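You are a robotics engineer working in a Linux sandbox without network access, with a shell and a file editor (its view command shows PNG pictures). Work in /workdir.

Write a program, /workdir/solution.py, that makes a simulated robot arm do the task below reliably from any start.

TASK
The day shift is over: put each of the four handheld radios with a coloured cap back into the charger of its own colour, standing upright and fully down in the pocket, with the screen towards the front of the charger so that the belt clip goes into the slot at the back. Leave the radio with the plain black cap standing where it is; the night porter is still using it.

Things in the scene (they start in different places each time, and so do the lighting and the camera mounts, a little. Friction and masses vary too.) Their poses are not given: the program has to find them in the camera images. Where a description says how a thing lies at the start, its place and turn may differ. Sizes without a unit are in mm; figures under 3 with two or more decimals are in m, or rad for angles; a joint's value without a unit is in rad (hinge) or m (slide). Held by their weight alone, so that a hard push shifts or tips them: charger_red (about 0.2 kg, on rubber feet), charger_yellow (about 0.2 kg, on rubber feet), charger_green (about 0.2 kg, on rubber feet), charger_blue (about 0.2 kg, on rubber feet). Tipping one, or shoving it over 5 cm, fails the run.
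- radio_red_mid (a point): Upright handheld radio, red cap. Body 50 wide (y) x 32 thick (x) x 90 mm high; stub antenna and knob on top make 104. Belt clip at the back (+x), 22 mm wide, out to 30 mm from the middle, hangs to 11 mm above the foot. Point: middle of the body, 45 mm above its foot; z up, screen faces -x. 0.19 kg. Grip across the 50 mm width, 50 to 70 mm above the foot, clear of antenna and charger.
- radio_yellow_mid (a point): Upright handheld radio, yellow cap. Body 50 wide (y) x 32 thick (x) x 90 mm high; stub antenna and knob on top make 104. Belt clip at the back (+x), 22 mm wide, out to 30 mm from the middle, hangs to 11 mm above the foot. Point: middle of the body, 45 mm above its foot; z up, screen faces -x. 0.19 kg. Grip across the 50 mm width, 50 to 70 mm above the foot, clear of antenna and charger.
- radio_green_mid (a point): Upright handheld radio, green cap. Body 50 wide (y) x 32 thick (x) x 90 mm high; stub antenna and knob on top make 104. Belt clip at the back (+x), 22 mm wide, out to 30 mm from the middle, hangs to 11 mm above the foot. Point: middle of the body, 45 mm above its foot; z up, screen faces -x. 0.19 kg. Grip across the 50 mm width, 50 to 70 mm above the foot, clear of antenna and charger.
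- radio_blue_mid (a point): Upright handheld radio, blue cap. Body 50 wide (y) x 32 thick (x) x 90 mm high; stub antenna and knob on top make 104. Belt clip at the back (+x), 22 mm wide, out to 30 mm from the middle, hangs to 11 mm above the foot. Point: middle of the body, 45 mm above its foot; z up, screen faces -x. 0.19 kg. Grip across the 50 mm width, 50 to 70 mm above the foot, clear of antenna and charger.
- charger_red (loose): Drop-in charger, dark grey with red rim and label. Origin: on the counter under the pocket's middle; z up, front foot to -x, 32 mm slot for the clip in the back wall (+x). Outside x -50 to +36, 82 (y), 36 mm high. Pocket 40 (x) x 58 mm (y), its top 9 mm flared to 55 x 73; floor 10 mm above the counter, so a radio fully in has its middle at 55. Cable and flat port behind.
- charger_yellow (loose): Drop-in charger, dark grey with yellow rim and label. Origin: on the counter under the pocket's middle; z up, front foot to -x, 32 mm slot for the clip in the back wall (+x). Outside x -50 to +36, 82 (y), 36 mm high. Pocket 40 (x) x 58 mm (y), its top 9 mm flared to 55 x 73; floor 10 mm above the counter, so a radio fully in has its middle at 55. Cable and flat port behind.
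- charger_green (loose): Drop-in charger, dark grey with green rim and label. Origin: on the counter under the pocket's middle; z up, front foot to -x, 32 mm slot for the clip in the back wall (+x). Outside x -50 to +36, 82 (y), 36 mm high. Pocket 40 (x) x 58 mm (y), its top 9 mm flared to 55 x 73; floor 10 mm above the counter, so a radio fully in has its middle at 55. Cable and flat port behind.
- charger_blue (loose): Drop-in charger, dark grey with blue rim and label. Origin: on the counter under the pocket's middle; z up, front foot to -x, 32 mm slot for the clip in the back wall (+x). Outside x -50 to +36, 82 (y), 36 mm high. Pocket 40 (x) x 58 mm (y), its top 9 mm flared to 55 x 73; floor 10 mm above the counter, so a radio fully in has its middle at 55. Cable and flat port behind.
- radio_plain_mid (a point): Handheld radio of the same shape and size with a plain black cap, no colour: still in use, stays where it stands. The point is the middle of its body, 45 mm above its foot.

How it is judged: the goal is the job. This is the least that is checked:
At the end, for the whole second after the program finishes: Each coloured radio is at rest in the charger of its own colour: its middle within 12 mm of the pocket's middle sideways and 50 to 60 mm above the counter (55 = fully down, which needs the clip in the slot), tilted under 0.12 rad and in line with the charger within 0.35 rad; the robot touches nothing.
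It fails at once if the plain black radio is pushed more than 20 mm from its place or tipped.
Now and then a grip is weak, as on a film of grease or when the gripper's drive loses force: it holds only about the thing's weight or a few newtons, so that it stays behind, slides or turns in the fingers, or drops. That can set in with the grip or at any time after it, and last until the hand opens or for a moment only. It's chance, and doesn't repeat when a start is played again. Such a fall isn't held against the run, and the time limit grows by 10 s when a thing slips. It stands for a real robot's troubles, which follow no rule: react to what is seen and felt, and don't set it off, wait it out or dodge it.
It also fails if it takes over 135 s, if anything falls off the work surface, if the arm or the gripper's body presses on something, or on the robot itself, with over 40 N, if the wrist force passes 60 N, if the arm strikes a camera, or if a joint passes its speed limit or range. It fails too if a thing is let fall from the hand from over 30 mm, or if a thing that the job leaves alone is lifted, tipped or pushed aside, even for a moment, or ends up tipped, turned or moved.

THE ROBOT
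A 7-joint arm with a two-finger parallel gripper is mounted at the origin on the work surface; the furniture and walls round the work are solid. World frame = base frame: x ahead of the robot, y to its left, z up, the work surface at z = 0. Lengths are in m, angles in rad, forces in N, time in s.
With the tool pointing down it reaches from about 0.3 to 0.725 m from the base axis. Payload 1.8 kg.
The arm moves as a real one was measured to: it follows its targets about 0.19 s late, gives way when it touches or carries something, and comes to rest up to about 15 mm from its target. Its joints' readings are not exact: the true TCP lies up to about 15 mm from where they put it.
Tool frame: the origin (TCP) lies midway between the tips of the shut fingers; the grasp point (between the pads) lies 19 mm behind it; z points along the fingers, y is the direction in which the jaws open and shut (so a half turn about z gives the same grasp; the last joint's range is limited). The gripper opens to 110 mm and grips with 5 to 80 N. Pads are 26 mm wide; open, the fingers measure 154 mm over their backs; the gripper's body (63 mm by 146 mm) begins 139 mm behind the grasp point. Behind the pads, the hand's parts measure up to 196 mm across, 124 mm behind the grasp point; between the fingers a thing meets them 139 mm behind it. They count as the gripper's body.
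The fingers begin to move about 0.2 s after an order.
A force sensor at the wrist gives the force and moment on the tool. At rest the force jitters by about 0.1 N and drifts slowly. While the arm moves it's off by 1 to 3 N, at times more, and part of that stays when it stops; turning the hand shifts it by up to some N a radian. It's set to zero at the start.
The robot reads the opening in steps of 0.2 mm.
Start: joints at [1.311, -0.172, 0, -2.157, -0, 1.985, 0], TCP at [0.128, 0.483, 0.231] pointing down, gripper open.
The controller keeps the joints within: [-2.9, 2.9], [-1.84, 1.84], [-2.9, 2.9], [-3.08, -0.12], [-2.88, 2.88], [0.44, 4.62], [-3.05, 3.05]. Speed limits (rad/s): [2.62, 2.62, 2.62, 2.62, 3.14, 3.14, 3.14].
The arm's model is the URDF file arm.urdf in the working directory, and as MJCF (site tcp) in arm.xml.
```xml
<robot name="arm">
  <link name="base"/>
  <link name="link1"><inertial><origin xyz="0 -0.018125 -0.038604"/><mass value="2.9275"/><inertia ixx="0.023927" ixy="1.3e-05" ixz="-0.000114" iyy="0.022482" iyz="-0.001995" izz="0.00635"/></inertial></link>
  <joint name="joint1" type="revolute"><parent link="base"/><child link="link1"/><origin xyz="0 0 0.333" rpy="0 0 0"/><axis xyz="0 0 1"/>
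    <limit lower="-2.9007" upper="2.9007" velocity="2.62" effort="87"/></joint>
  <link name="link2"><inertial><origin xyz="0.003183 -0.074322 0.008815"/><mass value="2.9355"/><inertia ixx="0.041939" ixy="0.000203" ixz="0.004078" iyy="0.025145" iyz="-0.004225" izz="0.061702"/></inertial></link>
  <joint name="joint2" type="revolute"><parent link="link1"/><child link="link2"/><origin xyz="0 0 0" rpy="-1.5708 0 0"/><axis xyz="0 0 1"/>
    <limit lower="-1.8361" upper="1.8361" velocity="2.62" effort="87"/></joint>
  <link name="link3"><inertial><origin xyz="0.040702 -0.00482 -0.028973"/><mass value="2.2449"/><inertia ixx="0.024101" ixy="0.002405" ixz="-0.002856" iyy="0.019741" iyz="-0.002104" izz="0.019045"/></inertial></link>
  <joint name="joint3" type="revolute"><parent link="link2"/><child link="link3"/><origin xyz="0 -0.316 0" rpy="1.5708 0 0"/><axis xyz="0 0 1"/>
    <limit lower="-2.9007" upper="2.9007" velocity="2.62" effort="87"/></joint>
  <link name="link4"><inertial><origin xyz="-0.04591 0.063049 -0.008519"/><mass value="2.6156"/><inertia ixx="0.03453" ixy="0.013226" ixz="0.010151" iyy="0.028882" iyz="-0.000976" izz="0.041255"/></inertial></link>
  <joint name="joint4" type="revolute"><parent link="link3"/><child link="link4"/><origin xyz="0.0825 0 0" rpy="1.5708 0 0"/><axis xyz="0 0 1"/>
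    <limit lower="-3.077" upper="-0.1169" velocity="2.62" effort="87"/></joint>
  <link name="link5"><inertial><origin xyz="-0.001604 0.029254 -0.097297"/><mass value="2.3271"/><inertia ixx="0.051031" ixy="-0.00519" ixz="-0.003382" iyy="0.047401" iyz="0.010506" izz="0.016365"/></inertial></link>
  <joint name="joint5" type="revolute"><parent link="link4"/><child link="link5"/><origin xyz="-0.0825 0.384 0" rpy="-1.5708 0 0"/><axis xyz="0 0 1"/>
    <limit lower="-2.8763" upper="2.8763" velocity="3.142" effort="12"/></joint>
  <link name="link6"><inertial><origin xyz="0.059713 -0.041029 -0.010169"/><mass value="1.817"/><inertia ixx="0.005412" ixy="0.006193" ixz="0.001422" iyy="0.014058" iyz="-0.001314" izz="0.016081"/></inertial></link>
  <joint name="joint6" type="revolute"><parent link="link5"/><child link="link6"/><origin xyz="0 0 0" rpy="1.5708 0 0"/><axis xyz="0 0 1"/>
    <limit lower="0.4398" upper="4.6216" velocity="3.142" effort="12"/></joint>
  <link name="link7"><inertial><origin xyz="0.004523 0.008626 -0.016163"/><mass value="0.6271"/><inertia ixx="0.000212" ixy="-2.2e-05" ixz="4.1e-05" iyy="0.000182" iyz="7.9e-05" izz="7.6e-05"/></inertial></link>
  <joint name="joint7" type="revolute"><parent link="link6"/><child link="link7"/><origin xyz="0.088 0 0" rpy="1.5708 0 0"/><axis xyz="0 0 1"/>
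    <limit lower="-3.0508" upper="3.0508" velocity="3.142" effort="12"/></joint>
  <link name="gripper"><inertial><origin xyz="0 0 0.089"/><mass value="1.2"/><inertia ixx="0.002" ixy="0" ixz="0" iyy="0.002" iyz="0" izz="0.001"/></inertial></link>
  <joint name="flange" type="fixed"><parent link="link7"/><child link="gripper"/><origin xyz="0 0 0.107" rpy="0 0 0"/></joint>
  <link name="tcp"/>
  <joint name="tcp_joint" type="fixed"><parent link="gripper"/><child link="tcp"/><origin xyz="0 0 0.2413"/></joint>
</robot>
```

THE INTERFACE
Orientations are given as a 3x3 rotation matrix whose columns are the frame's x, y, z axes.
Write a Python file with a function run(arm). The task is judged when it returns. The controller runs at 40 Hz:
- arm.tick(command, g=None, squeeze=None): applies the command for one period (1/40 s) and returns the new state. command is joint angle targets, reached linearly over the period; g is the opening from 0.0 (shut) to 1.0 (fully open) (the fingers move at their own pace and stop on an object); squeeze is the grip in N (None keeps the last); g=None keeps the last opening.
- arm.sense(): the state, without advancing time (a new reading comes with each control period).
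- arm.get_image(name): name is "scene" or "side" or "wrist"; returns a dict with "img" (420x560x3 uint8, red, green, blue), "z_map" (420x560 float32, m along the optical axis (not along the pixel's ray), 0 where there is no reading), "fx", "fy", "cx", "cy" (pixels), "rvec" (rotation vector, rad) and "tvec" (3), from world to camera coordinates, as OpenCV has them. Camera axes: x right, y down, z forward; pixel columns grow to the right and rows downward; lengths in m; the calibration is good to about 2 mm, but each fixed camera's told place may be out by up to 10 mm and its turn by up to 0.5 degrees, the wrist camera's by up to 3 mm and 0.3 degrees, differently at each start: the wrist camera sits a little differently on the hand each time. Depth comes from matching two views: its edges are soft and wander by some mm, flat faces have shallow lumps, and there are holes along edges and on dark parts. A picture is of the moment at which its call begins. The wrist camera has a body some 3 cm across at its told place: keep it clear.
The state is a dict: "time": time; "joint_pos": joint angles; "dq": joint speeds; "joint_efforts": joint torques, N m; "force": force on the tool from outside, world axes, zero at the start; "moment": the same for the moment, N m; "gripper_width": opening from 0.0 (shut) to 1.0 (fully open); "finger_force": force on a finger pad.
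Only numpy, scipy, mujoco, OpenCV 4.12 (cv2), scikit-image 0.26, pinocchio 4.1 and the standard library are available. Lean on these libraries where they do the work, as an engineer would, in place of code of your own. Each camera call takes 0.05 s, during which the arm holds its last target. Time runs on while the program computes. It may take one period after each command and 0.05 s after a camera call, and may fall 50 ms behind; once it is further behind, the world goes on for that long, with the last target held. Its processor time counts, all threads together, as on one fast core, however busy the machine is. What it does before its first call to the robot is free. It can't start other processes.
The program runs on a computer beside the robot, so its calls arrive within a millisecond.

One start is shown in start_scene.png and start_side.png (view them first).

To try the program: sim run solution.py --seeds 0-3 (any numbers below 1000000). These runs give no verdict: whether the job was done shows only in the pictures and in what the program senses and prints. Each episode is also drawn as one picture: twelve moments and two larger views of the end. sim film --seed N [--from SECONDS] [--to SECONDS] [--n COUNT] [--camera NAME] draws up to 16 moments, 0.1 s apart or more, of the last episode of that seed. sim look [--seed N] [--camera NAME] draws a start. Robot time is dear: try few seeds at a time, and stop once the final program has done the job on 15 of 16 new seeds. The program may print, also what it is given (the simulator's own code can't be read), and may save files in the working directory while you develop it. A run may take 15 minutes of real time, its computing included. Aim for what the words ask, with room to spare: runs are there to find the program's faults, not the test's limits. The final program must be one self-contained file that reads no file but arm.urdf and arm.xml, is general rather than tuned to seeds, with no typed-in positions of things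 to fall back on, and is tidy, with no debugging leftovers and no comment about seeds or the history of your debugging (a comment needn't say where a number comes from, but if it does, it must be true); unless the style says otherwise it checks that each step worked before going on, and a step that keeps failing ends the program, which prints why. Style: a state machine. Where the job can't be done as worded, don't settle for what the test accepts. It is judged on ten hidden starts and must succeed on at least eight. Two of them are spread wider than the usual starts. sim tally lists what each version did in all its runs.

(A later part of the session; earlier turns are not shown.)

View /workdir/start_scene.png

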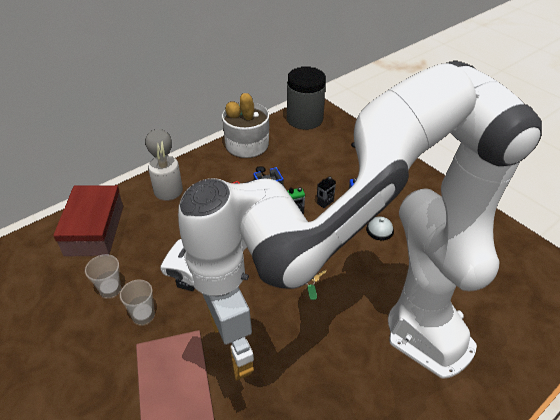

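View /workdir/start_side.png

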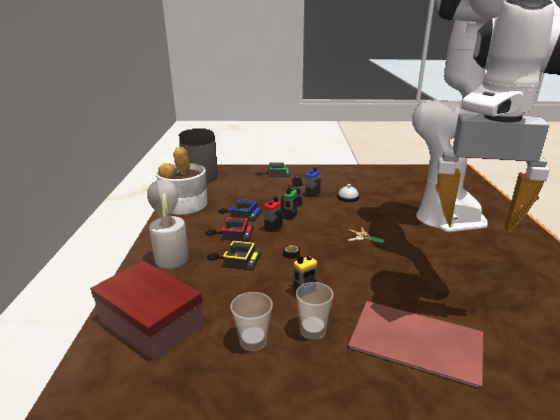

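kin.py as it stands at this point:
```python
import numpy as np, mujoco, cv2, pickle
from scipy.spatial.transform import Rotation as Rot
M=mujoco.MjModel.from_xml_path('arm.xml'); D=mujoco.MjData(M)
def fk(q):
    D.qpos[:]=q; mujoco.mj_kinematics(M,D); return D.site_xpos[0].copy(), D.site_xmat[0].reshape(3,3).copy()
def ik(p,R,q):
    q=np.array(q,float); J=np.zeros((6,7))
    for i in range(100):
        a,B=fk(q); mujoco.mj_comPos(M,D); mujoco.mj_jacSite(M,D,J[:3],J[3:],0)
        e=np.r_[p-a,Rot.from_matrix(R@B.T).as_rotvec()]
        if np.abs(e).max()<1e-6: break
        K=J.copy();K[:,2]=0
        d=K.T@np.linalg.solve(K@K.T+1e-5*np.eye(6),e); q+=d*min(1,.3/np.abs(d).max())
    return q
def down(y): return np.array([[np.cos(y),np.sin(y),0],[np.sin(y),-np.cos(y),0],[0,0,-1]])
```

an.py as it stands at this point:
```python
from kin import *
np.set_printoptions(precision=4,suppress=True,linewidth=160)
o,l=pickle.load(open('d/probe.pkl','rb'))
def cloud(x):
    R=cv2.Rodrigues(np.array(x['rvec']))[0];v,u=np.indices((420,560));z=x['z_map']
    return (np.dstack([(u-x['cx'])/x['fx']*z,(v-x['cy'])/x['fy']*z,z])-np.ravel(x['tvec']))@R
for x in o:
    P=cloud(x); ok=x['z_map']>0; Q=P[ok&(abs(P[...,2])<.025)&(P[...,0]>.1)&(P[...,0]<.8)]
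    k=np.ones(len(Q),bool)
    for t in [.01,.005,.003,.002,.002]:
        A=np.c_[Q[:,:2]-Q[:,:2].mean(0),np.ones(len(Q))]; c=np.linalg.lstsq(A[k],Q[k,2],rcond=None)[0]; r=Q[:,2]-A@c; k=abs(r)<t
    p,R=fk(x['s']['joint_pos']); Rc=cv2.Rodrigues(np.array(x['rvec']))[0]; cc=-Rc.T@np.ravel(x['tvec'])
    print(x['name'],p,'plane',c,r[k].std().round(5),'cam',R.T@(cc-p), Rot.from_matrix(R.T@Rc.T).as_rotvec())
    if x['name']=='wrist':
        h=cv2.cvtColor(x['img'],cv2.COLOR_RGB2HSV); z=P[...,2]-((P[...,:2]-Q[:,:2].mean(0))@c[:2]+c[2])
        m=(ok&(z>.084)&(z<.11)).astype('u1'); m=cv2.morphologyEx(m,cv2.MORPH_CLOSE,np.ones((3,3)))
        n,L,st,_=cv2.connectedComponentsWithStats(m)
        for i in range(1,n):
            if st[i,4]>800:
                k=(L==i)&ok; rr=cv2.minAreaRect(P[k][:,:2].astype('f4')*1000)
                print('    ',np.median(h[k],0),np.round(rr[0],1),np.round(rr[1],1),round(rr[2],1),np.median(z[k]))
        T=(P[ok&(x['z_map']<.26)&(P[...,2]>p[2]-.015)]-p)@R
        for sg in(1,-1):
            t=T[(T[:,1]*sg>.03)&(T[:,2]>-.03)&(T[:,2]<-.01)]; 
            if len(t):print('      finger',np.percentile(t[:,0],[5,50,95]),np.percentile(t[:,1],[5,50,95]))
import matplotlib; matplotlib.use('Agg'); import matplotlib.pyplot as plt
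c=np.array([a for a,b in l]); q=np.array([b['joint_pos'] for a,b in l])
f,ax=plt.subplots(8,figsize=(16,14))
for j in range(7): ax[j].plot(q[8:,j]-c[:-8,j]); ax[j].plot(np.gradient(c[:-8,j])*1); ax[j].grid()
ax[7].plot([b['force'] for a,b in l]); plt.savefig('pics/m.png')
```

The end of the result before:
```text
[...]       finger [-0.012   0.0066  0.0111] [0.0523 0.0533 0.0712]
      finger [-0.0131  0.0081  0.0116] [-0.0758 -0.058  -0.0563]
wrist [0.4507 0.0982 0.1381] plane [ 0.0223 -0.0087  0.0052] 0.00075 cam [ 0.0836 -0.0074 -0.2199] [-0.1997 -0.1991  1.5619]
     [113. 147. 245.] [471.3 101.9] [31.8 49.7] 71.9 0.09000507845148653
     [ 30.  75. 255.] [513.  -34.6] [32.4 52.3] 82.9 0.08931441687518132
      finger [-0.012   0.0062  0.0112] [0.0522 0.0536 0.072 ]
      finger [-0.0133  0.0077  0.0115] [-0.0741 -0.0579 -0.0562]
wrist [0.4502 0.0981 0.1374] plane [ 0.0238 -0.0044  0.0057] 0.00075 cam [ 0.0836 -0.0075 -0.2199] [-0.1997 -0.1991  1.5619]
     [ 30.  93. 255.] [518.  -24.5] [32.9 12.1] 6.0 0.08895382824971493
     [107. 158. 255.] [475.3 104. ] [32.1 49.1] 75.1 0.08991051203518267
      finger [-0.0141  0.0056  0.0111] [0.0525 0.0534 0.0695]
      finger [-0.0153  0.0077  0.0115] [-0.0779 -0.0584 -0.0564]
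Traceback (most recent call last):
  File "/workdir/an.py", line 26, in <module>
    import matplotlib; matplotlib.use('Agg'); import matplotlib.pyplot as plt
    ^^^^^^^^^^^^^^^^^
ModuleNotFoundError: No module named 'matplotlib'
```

```bash
cd /workdir; cat > plot.py <<'E'
import numpy as np,cv2
def plot(rows,fn='pics/m.png',W=1500,H=150):
    im=np.full((H*len(rows),W,3),255,'u1'); col=[(0,0,220),(0,150,0),(220,0,0),(0,0,0),(200,0,200),(0,160,200),(120,120,0)]
    for i,(n,Y) in enumerate(rows):
        Y=np.array(Y,float); Y=Y.reshape(len(Y),-1); lo,hi=Y.min(),Y.max()+1e-9
        f=lambda y:(i*H+H-5-(y-lo)/(hi-lo)*(H-10))
        cv2.line(im,(0,i*H),(W,i*H),(0,0,0))
        if lo<0<hi: cv2.line(im,(0,int(f(0))),(W,int(f(0))),(190,190,190))
        for k in range(Y.shape[1]): cv2.polylines(im,[np.c_[np.linspace(0,W,len(Y)),f(Y[:,k])].astype('i4')],False,col[k%7])
        cv2.putText(im,f'{n} {lo:.4f}..{hi:.4f} n={len(Y)}',(5,i*H+14),0,.45,(0,0,0))
    cv2.imwrite(fn,im)
E
cat > an2.py <<'E'
from kin import *; from plot import plot
np.set_printoptions(precision=3,suppress=True,linewidth=160)
o,l=pickle.load(open('d/probe.pkl','rb'))
c=np.array([a for a,b in l]); q=np.array([b['joint_pos'] for a,b in l]); dq=np.array([b['dq'] for a,b in l]); T=np.array([b['joint_efforts'] for a,b in l])
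G=[];Js=[]
for x in q:
    D.qpos[:]=x;D.qvel[:]=0;mujoco.mj_forward(M,D);G.append(D.qfrc_bias.copy());J=np.zeros((6,7));mujoco.mj_jac(M,D,J[:3],J[3:],D.xpos[-1],M.nbody-1);Js.append(J)
G=np.array(G)
plot([(f'j{j+1}',np.c_[q[7:,j]-c[:-7,j],np.clip(np.gradient(c[:-7,j])*4,-.04,.04),(T-G)[7:,j]*.01]) for j in range(7)]+[('F',[b['force'] for a,b in l])])
for i in range(len(q)):
    if i+1==len(q) or l[i+1][1]['time']-l[i][1]['time']>.03: print(c[i]-q[i],(T-G)[i-8:i].mean(0), q[i-8:i].std(0)*1000)
x=o[4];R=cv2.Rodrigues(np.array(x['rvec']))[0];v,u=np.indices((420,560));z=x['z_map']
P=(np.dstack([(u-x['cx'])/x['fx']*z,(v-x['cy'])/x['fy']*z,z])-np.ravel(x['tvec']))@R
p,R=fk(x['s']['joint_pos']);T=(P[z>0]-p)@R
for a in np.arange(0,-.16,-.01):
    t=T[(T[:,2]<a)&(T[:,2]>a-.01)]*1000
    print(round(a,2),[ (np.percentile(t[t[:,1]*s>0,0],[2,98]),np.percentile(t[t[:,1]*s>0,1],[2,98])) for s in(1,-1) if (t[:,1]*s>0).any()])
E
python3 an2.py
```

View /workdir/pics/m.png

```text
[-0.008 -0.013  0.013  0.002 -0.    -0.02   0.019] [-0.02  -1.608  0.946  0.69   0.131 -0.613  0.403] [0.008 0.005 0.005 0.008 0.011 0.012 0.007]
[-0.011 -0.023  0.01  -0.015 -0.    -0.01  -0.016] [-0.273 -1.546  0.647 -0.493 -0.117 -0.549 -0.386] [0.012 0.007 0.006 0.009 0.007 0.01  0.007]
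[-0.01   0.017  0.008  0.025 -0.    -0.008 -0.017] [-0.367  0.385  0.409  1.466 -0.111  0.099 -0.39 ] [0.007 0.012 0.007 0.009 0.009 0.008 0.009]
[ 0.006 -0.006 -0.003 -0.011 -0.     0.019  0.018] [ 0.225 -0.196 -0.199 -0.508  0.152  0.543  0.402] [0.006 0.011 0.009 0.011 0.01  0.009 0.008]
[ 0.007  0.013 -0.003  0.027  0.    -0.028  0.018] [ 0.53   0.198  0.097  1.231  0.164 -0.686  0.403] [0.007 0.007 0.012 0.006 0.006 0.008 0.011]
[ 0.005  0.013 -0.004  0.026  0.    -0.027  0.017] [ 0.081  0.228 -0.272  1.18   0.154 -0.658  0.4  ] [0.01  0.008 0.005 0.007 0.008 0.006 0.006]
[ 0.008 -0.022 -0.004 -0.023 -0.     0.021 -0.014] [ 0.886 -1.352  0.369 -0.652 -0.129  0.592 -0.402] [0.009 0.007 0.005 0.01  0.009 0.007 0.015]
[ 0.008 -0.022 -0.004 -0.021 -0.     0.02   0.018] [ 0.404 -1.472 -0.091 -0.459  0.15   0.607  0.401] [0.008 0.011 0.008 0.008 0.007 0.007 0.011]
0.0 [(array([-31.769,  11.168]), array([52.023, 91.58 ])), (array([-44.47 ,  11.577]), array([-81.753, -56.853]))]
-0.01 [(array([-18.431,  11.343]), array([51.967, 73.803])), (array([-25.632,  11.871]), array([-92.464, -56.451]))]
-0.02 [(array([-16.826,  11.617]), array([52.189, 76.434])), (array([-22.445,  12.177]), array([-96.39 , -56.103]))]
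-0.03 [(array([-19.489,  11.668]), array([52.315, 79.926])), (array([-19.859,  12.073]), array([-93.244, -56.018]))]
-0.04 [(array([-14.773,  12.008]), array([52.501, 79.664])), (array([-15.664,  11.746]), array([-91.221, -56.393]))]
-0.05 [(array([-13.456,  12.052]), array([52.452, 81.958])), (array([-16.495,  11.547]), array([-102.278,  -56.565]))]
-0.06 [(array([-14.833,  11.879]), array([52.707, 84.234])), (array([-16.142,  11.907]), array([-93.636, -56.303]))]
-0.07 [(array([-12.701,  11.909]), array([52.499, 85.458])), (array([-14.622,  12.062]), array([-95.09 , -56.124]))]
-0.08 [(array([-12.176,  12.186]), array([52.491, 85.993])), (array([-12.629,  11.9  ]), array([-94.907, -56.192]))]
-0.09 [(array([-12.15 ,  12.309]), array([52.418, 81.22 ])), (array([-11.475,  12.121]), array([-91.754, -56.384]))]
-0.1 [(array([-11.214,  12.209]), array([52.374, 73.868])), (array([-10.759,  11.956]), array([-90.481, -56.464]))]
-0.11 [(array([-6.601, 12.333]), array([52.446, 68.807])), (array([-5.4 , 12.35]), array([-84.944, -56.337]))]
-0.12 [(array([ 0.244, 12.243]), array([52.725, 64.556])), (array([ 0.807, 13.761]), array([-77.881, -56.983]))]
-0.13 [(array([ 8.441, 13.96 ]), array([-73.981, -68.283]))]
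-0.14 []
-0.15 []
```

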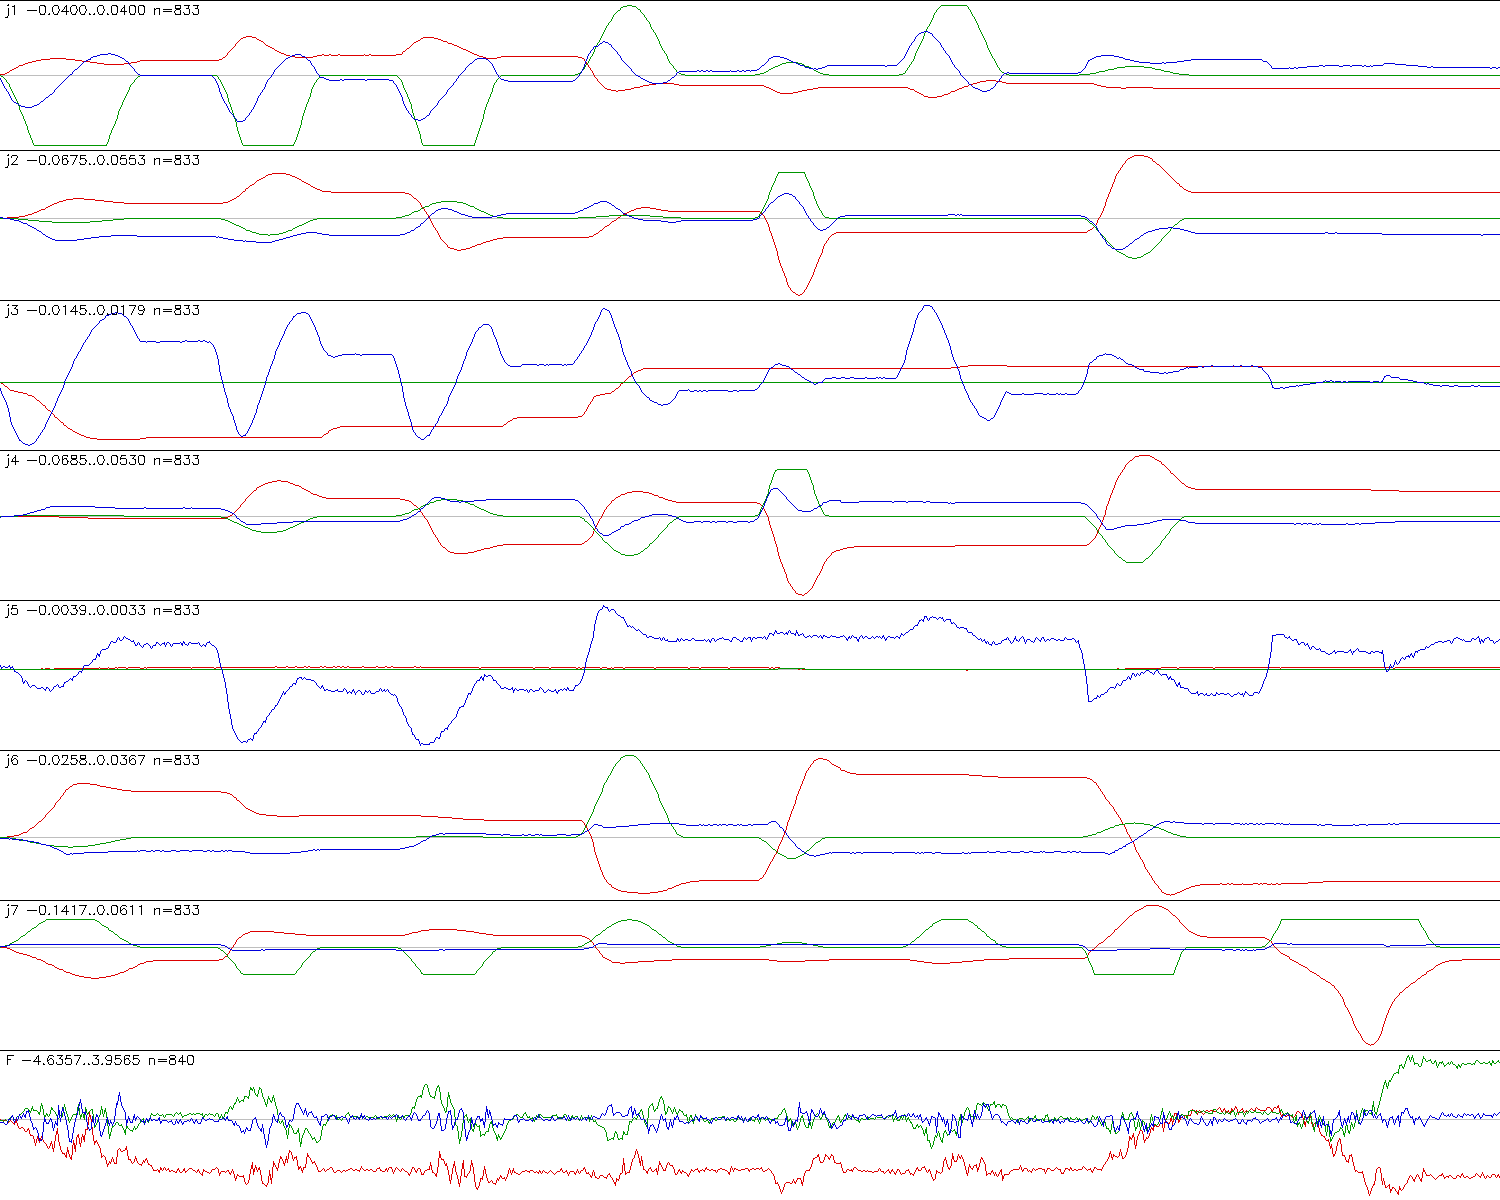

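```bash
cd /workdir; cat > an3.py <<'E'
from kin import *; from plot import plot
np.set_printoptions(precision=3,suppress=True,linewidth=160)
o,l=pickle.load(open('d/probe.pkl','rb'))
c=np.array([a for a,b in l]); q=np.array([b['joint_pos'] for a,b in l]); dq=np.array([b['dq'] for a,b in l]); T=np.array([b['joint_efforts'] for a,b in l])
qdd=np.gradient(dq,axis=0)*40
G=[];ID=[]
for x,v,a in zip(q,dq,qdd):
    D.qpos[:]=x;D.qvel[:]=v;mujoco.mj_forward(M,D);G.append(D.qfrc_bias.copy());m=np.zeros(7);mujoco.mj_mulM(M,D,m,a);ID.append(m)
G=np.array(G);ID=np.array(ID)
best=[]
for off in (0,.1,.2413):
  Js=[]
  for x in q:
    p,R=fk(x);mujoco.mj_comPos(M,D);J=np.zeros((6,7));mujoco.mj_jac(M,D,J[:3],J[3:],p+R[:,2]*(off-.2413),M.nbody-1);Js.append(J)
  for d in (0,.5,1,1.5,2,3,4):
    cd=np.array([np.interp(np.arange(len(c))-d,np.arange(len(c)),c[:,j]) for j in range(7)]).T
    A=[]
    for i in range(len(q)):
        e=cd[i]-q[i];J=Js[i];v=dq[i]
        A.append(np.c_[np.diag(e),J[:3].T@J[:3]@e,J[3:].T@J[3:]@e,-np.diag(v),-J[:3].T@J[:3]@v,-J[3:].T@J[3:]@v])
    A=np.vstack(A);b=(T-G).ravel();x=np.linalg.lstsq(A,b,rcond=None)[0];best.append(((A@x-b).std(),off,d,x))
for b in sorted(best,key=lambda t:t[0])[:4]:print(b)
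F=T-G-ID
for j in range(7):
    k=abs(dq[:,j])>.02
    if k.sum()>5:print(j,np.linalg.lstsq(np.c_[np.sign(dq[k,j]),dq[k,j],np.ones(k.sum())],F[k,j],rcond=None)[0])
plot([(f'j{j+1}',np.c_[F[:,j],np.clip(dq[:,j]*10,-1,1)]) for j in range(7)])
E
python3 an3.py
```

View /workdir/pics/m.png

```text
(np.float64(0.1031996326609597), 0, 3, array([ 42.394,  30.787,  49.272,  25.706,  40.196,  27.167,   8.525, 374.52 ,  11.046,   5.223,   7.567,   3.058,   5.792, -13.919,   2.635,   1.055,  32.995,
         1.5  ]))
(np.float64(0.11259778543815582), 0, 2, array([ 33.767,  32.514,  52.702,  26.027,  56.131,  27.536,   9.067, 325.413,   8.463,   5.11 ,   8.027,  10.116,   6.251, -14.04 ,   3.324,   1.324,  35.343,
         1.367]))
(np.float64(0.13481731643413628), 0, 1.5, array([ 29.294,  33.259,  54.623,  25.823,  66.458,  27.823,   8.836, 299.221,   6.903,   4.867,   8.202,  13.045,   6.371, -14.073,   3.68 ,   1.373,  35.408,
         1.203]))
(np.float64(0.14627564098815504), 0.1, 2, array([ 35.796,  42.987,  53.763,  23.941, 102.557,  28.498,  10.598, 298.785,   6.28 ,   5.322,   9.128,   0.645,   6.239, -16.223,   3.659,   1.57 ,  32.81 ,
         1.008]))
0 [ 0.697 -0.411  0.052]
1 [ 1.026  0.308 -0.542]
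3 [ 0.972 -0.142  0.382]
5 [ 0.599 -0.016 -0.039]
6 [ 0.395 -0.024  0.001]
```

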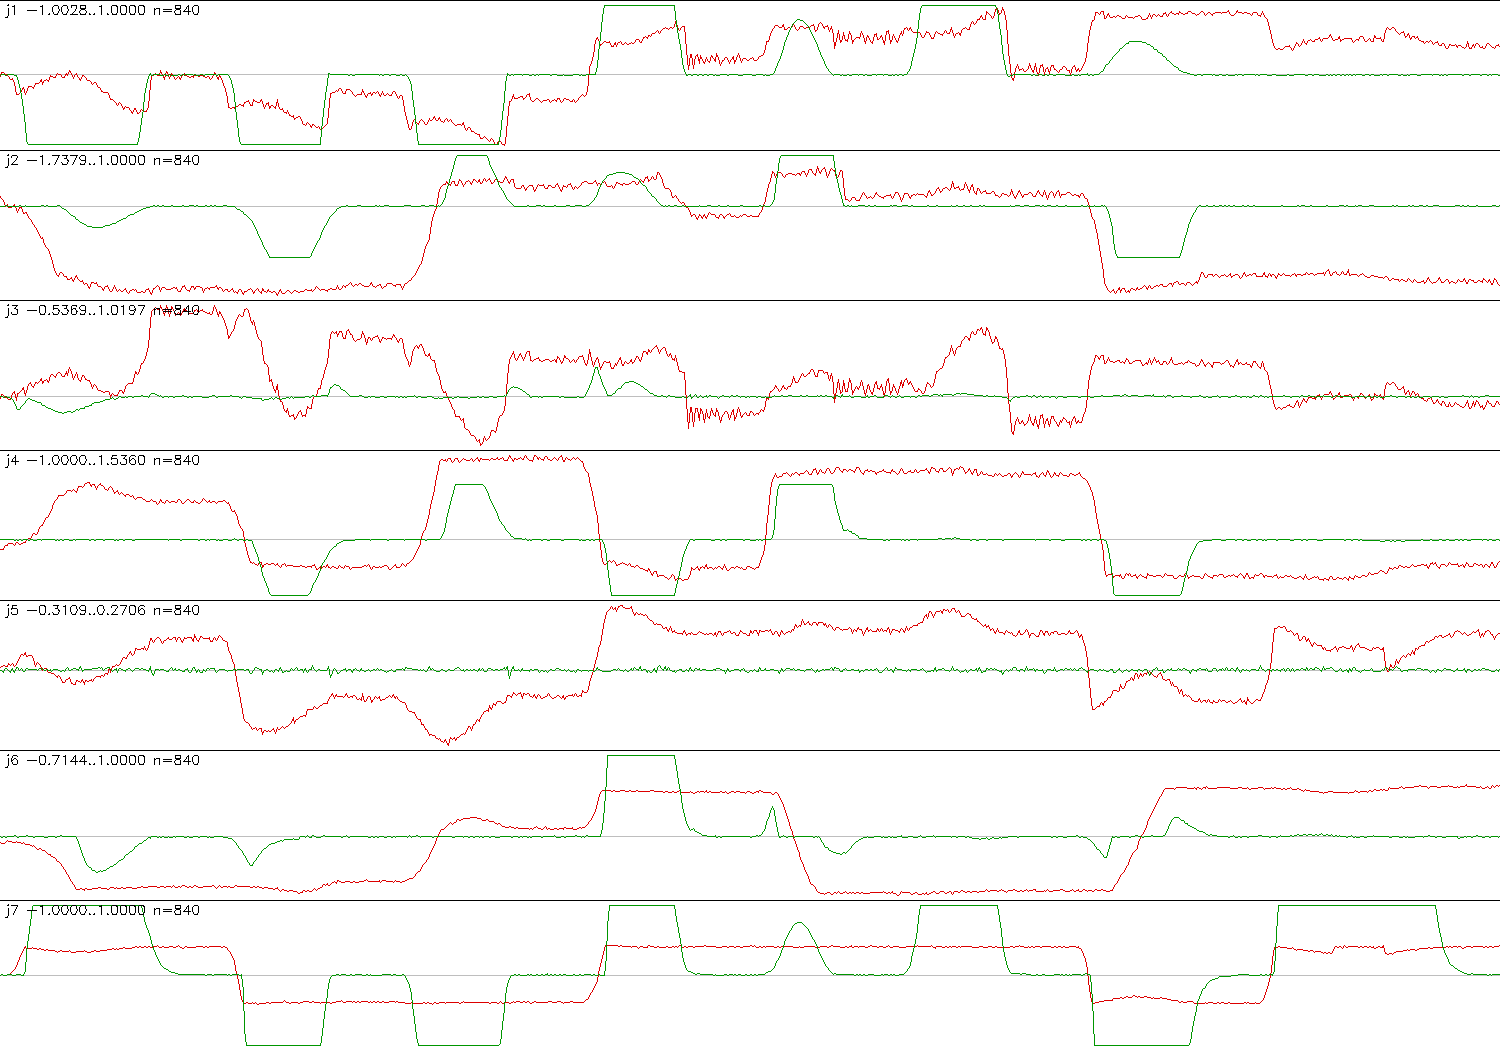

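```bash
cd /workdir; cat > an4.py <<'E'
from kin import *
o,l=pickle.load(open('d/probe.pkl','rb'))
def lev(x):
    R=cv2.Rodrigues(np.array(x['rvec']))[0];v,u=np.indices((420,560));z=x['z_map']
    P=(np.dstack([(u-x['cx'])/x['fx']*z,(v-x['cy'])/x['fy']*z,z])-np.ravel(x['tvec']))@R
    Q=P[(z>0)&(abs(P[...,2])<.025)];k=np.ones(len(Q),bool);A=np.c_[Q[:,:2],np.ones(len(Q))]
    for t in [.01,.005,.003,.002,.002]:
        c=np.linalg.lstsq(A[k],Q[k,2],rcond=None)[0]; k=abs(Q[:,2]-A@c)<t
    n=np.r_[-c[:2],1];n/=np.linalg.norm(n);Rr=Rot.from_rotvec(np.cross(n,[0,0,1])).as_matrix();m=Q[k].mean(0)
    P=(P-m)@Rr.T+[m[0],m[1],0];return P[z>0],x['img'][z>0]
def ortho(x,c,yaw):
    P,C=lev(x);P=(P-[*c,0])@Rot.from_euler('z',yaw,degrees=True).as_matrix()*1000;k=(abs(P[:,:2])<56).all(1)&(P[:,2]<115);P=P[k];C=C[k];ims=[]
    for a,b,ob in((0,1,60),(0,2,115),(1,2,115)):
        im=np.full((480,480,3),200,'u1')
        for g in range(-120,121,10):
            cv2.line(im,((g+60)*4,0),((g+60)*4,480),(170,170,170) if g else (0,0,0));cv2.line(im,(0,(ob-g)*4),(480,(ob-g)*4),(170,170,170) if g else (0,0,0))
        for p,col in zip(P,C):
            if p[2]>4:cv2.circle(im,(int((p[a]+60)*4),int((ob-p[b])*4)),1,tuple(int(t) for t in col[::-1]),-1)
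        ims.append(im)
    return np.hstack(ims)
cv2.imwrite('pics/m.png',np.vstack([ortho(o[3],(.4714,.107),73.1),ortho(o[6],(.5125,-.0476),126),ortho(o[7],(.627,-.122),7),ortho(o[8],(.470,.106),73)]))
cv2.imwrite('pics/m2.png',np.vstack([cv2.resize(o[7]['img'][60:220,240:560,::-1],None,fx=4,fy=4),cv2.resize(o[3]['img'][60:220,60:380,::-1],None,fx=4,fy=4)]))
E
python3 an4.py
```

View /workdir/pics/m.png

View /workdir/pics/m2.png

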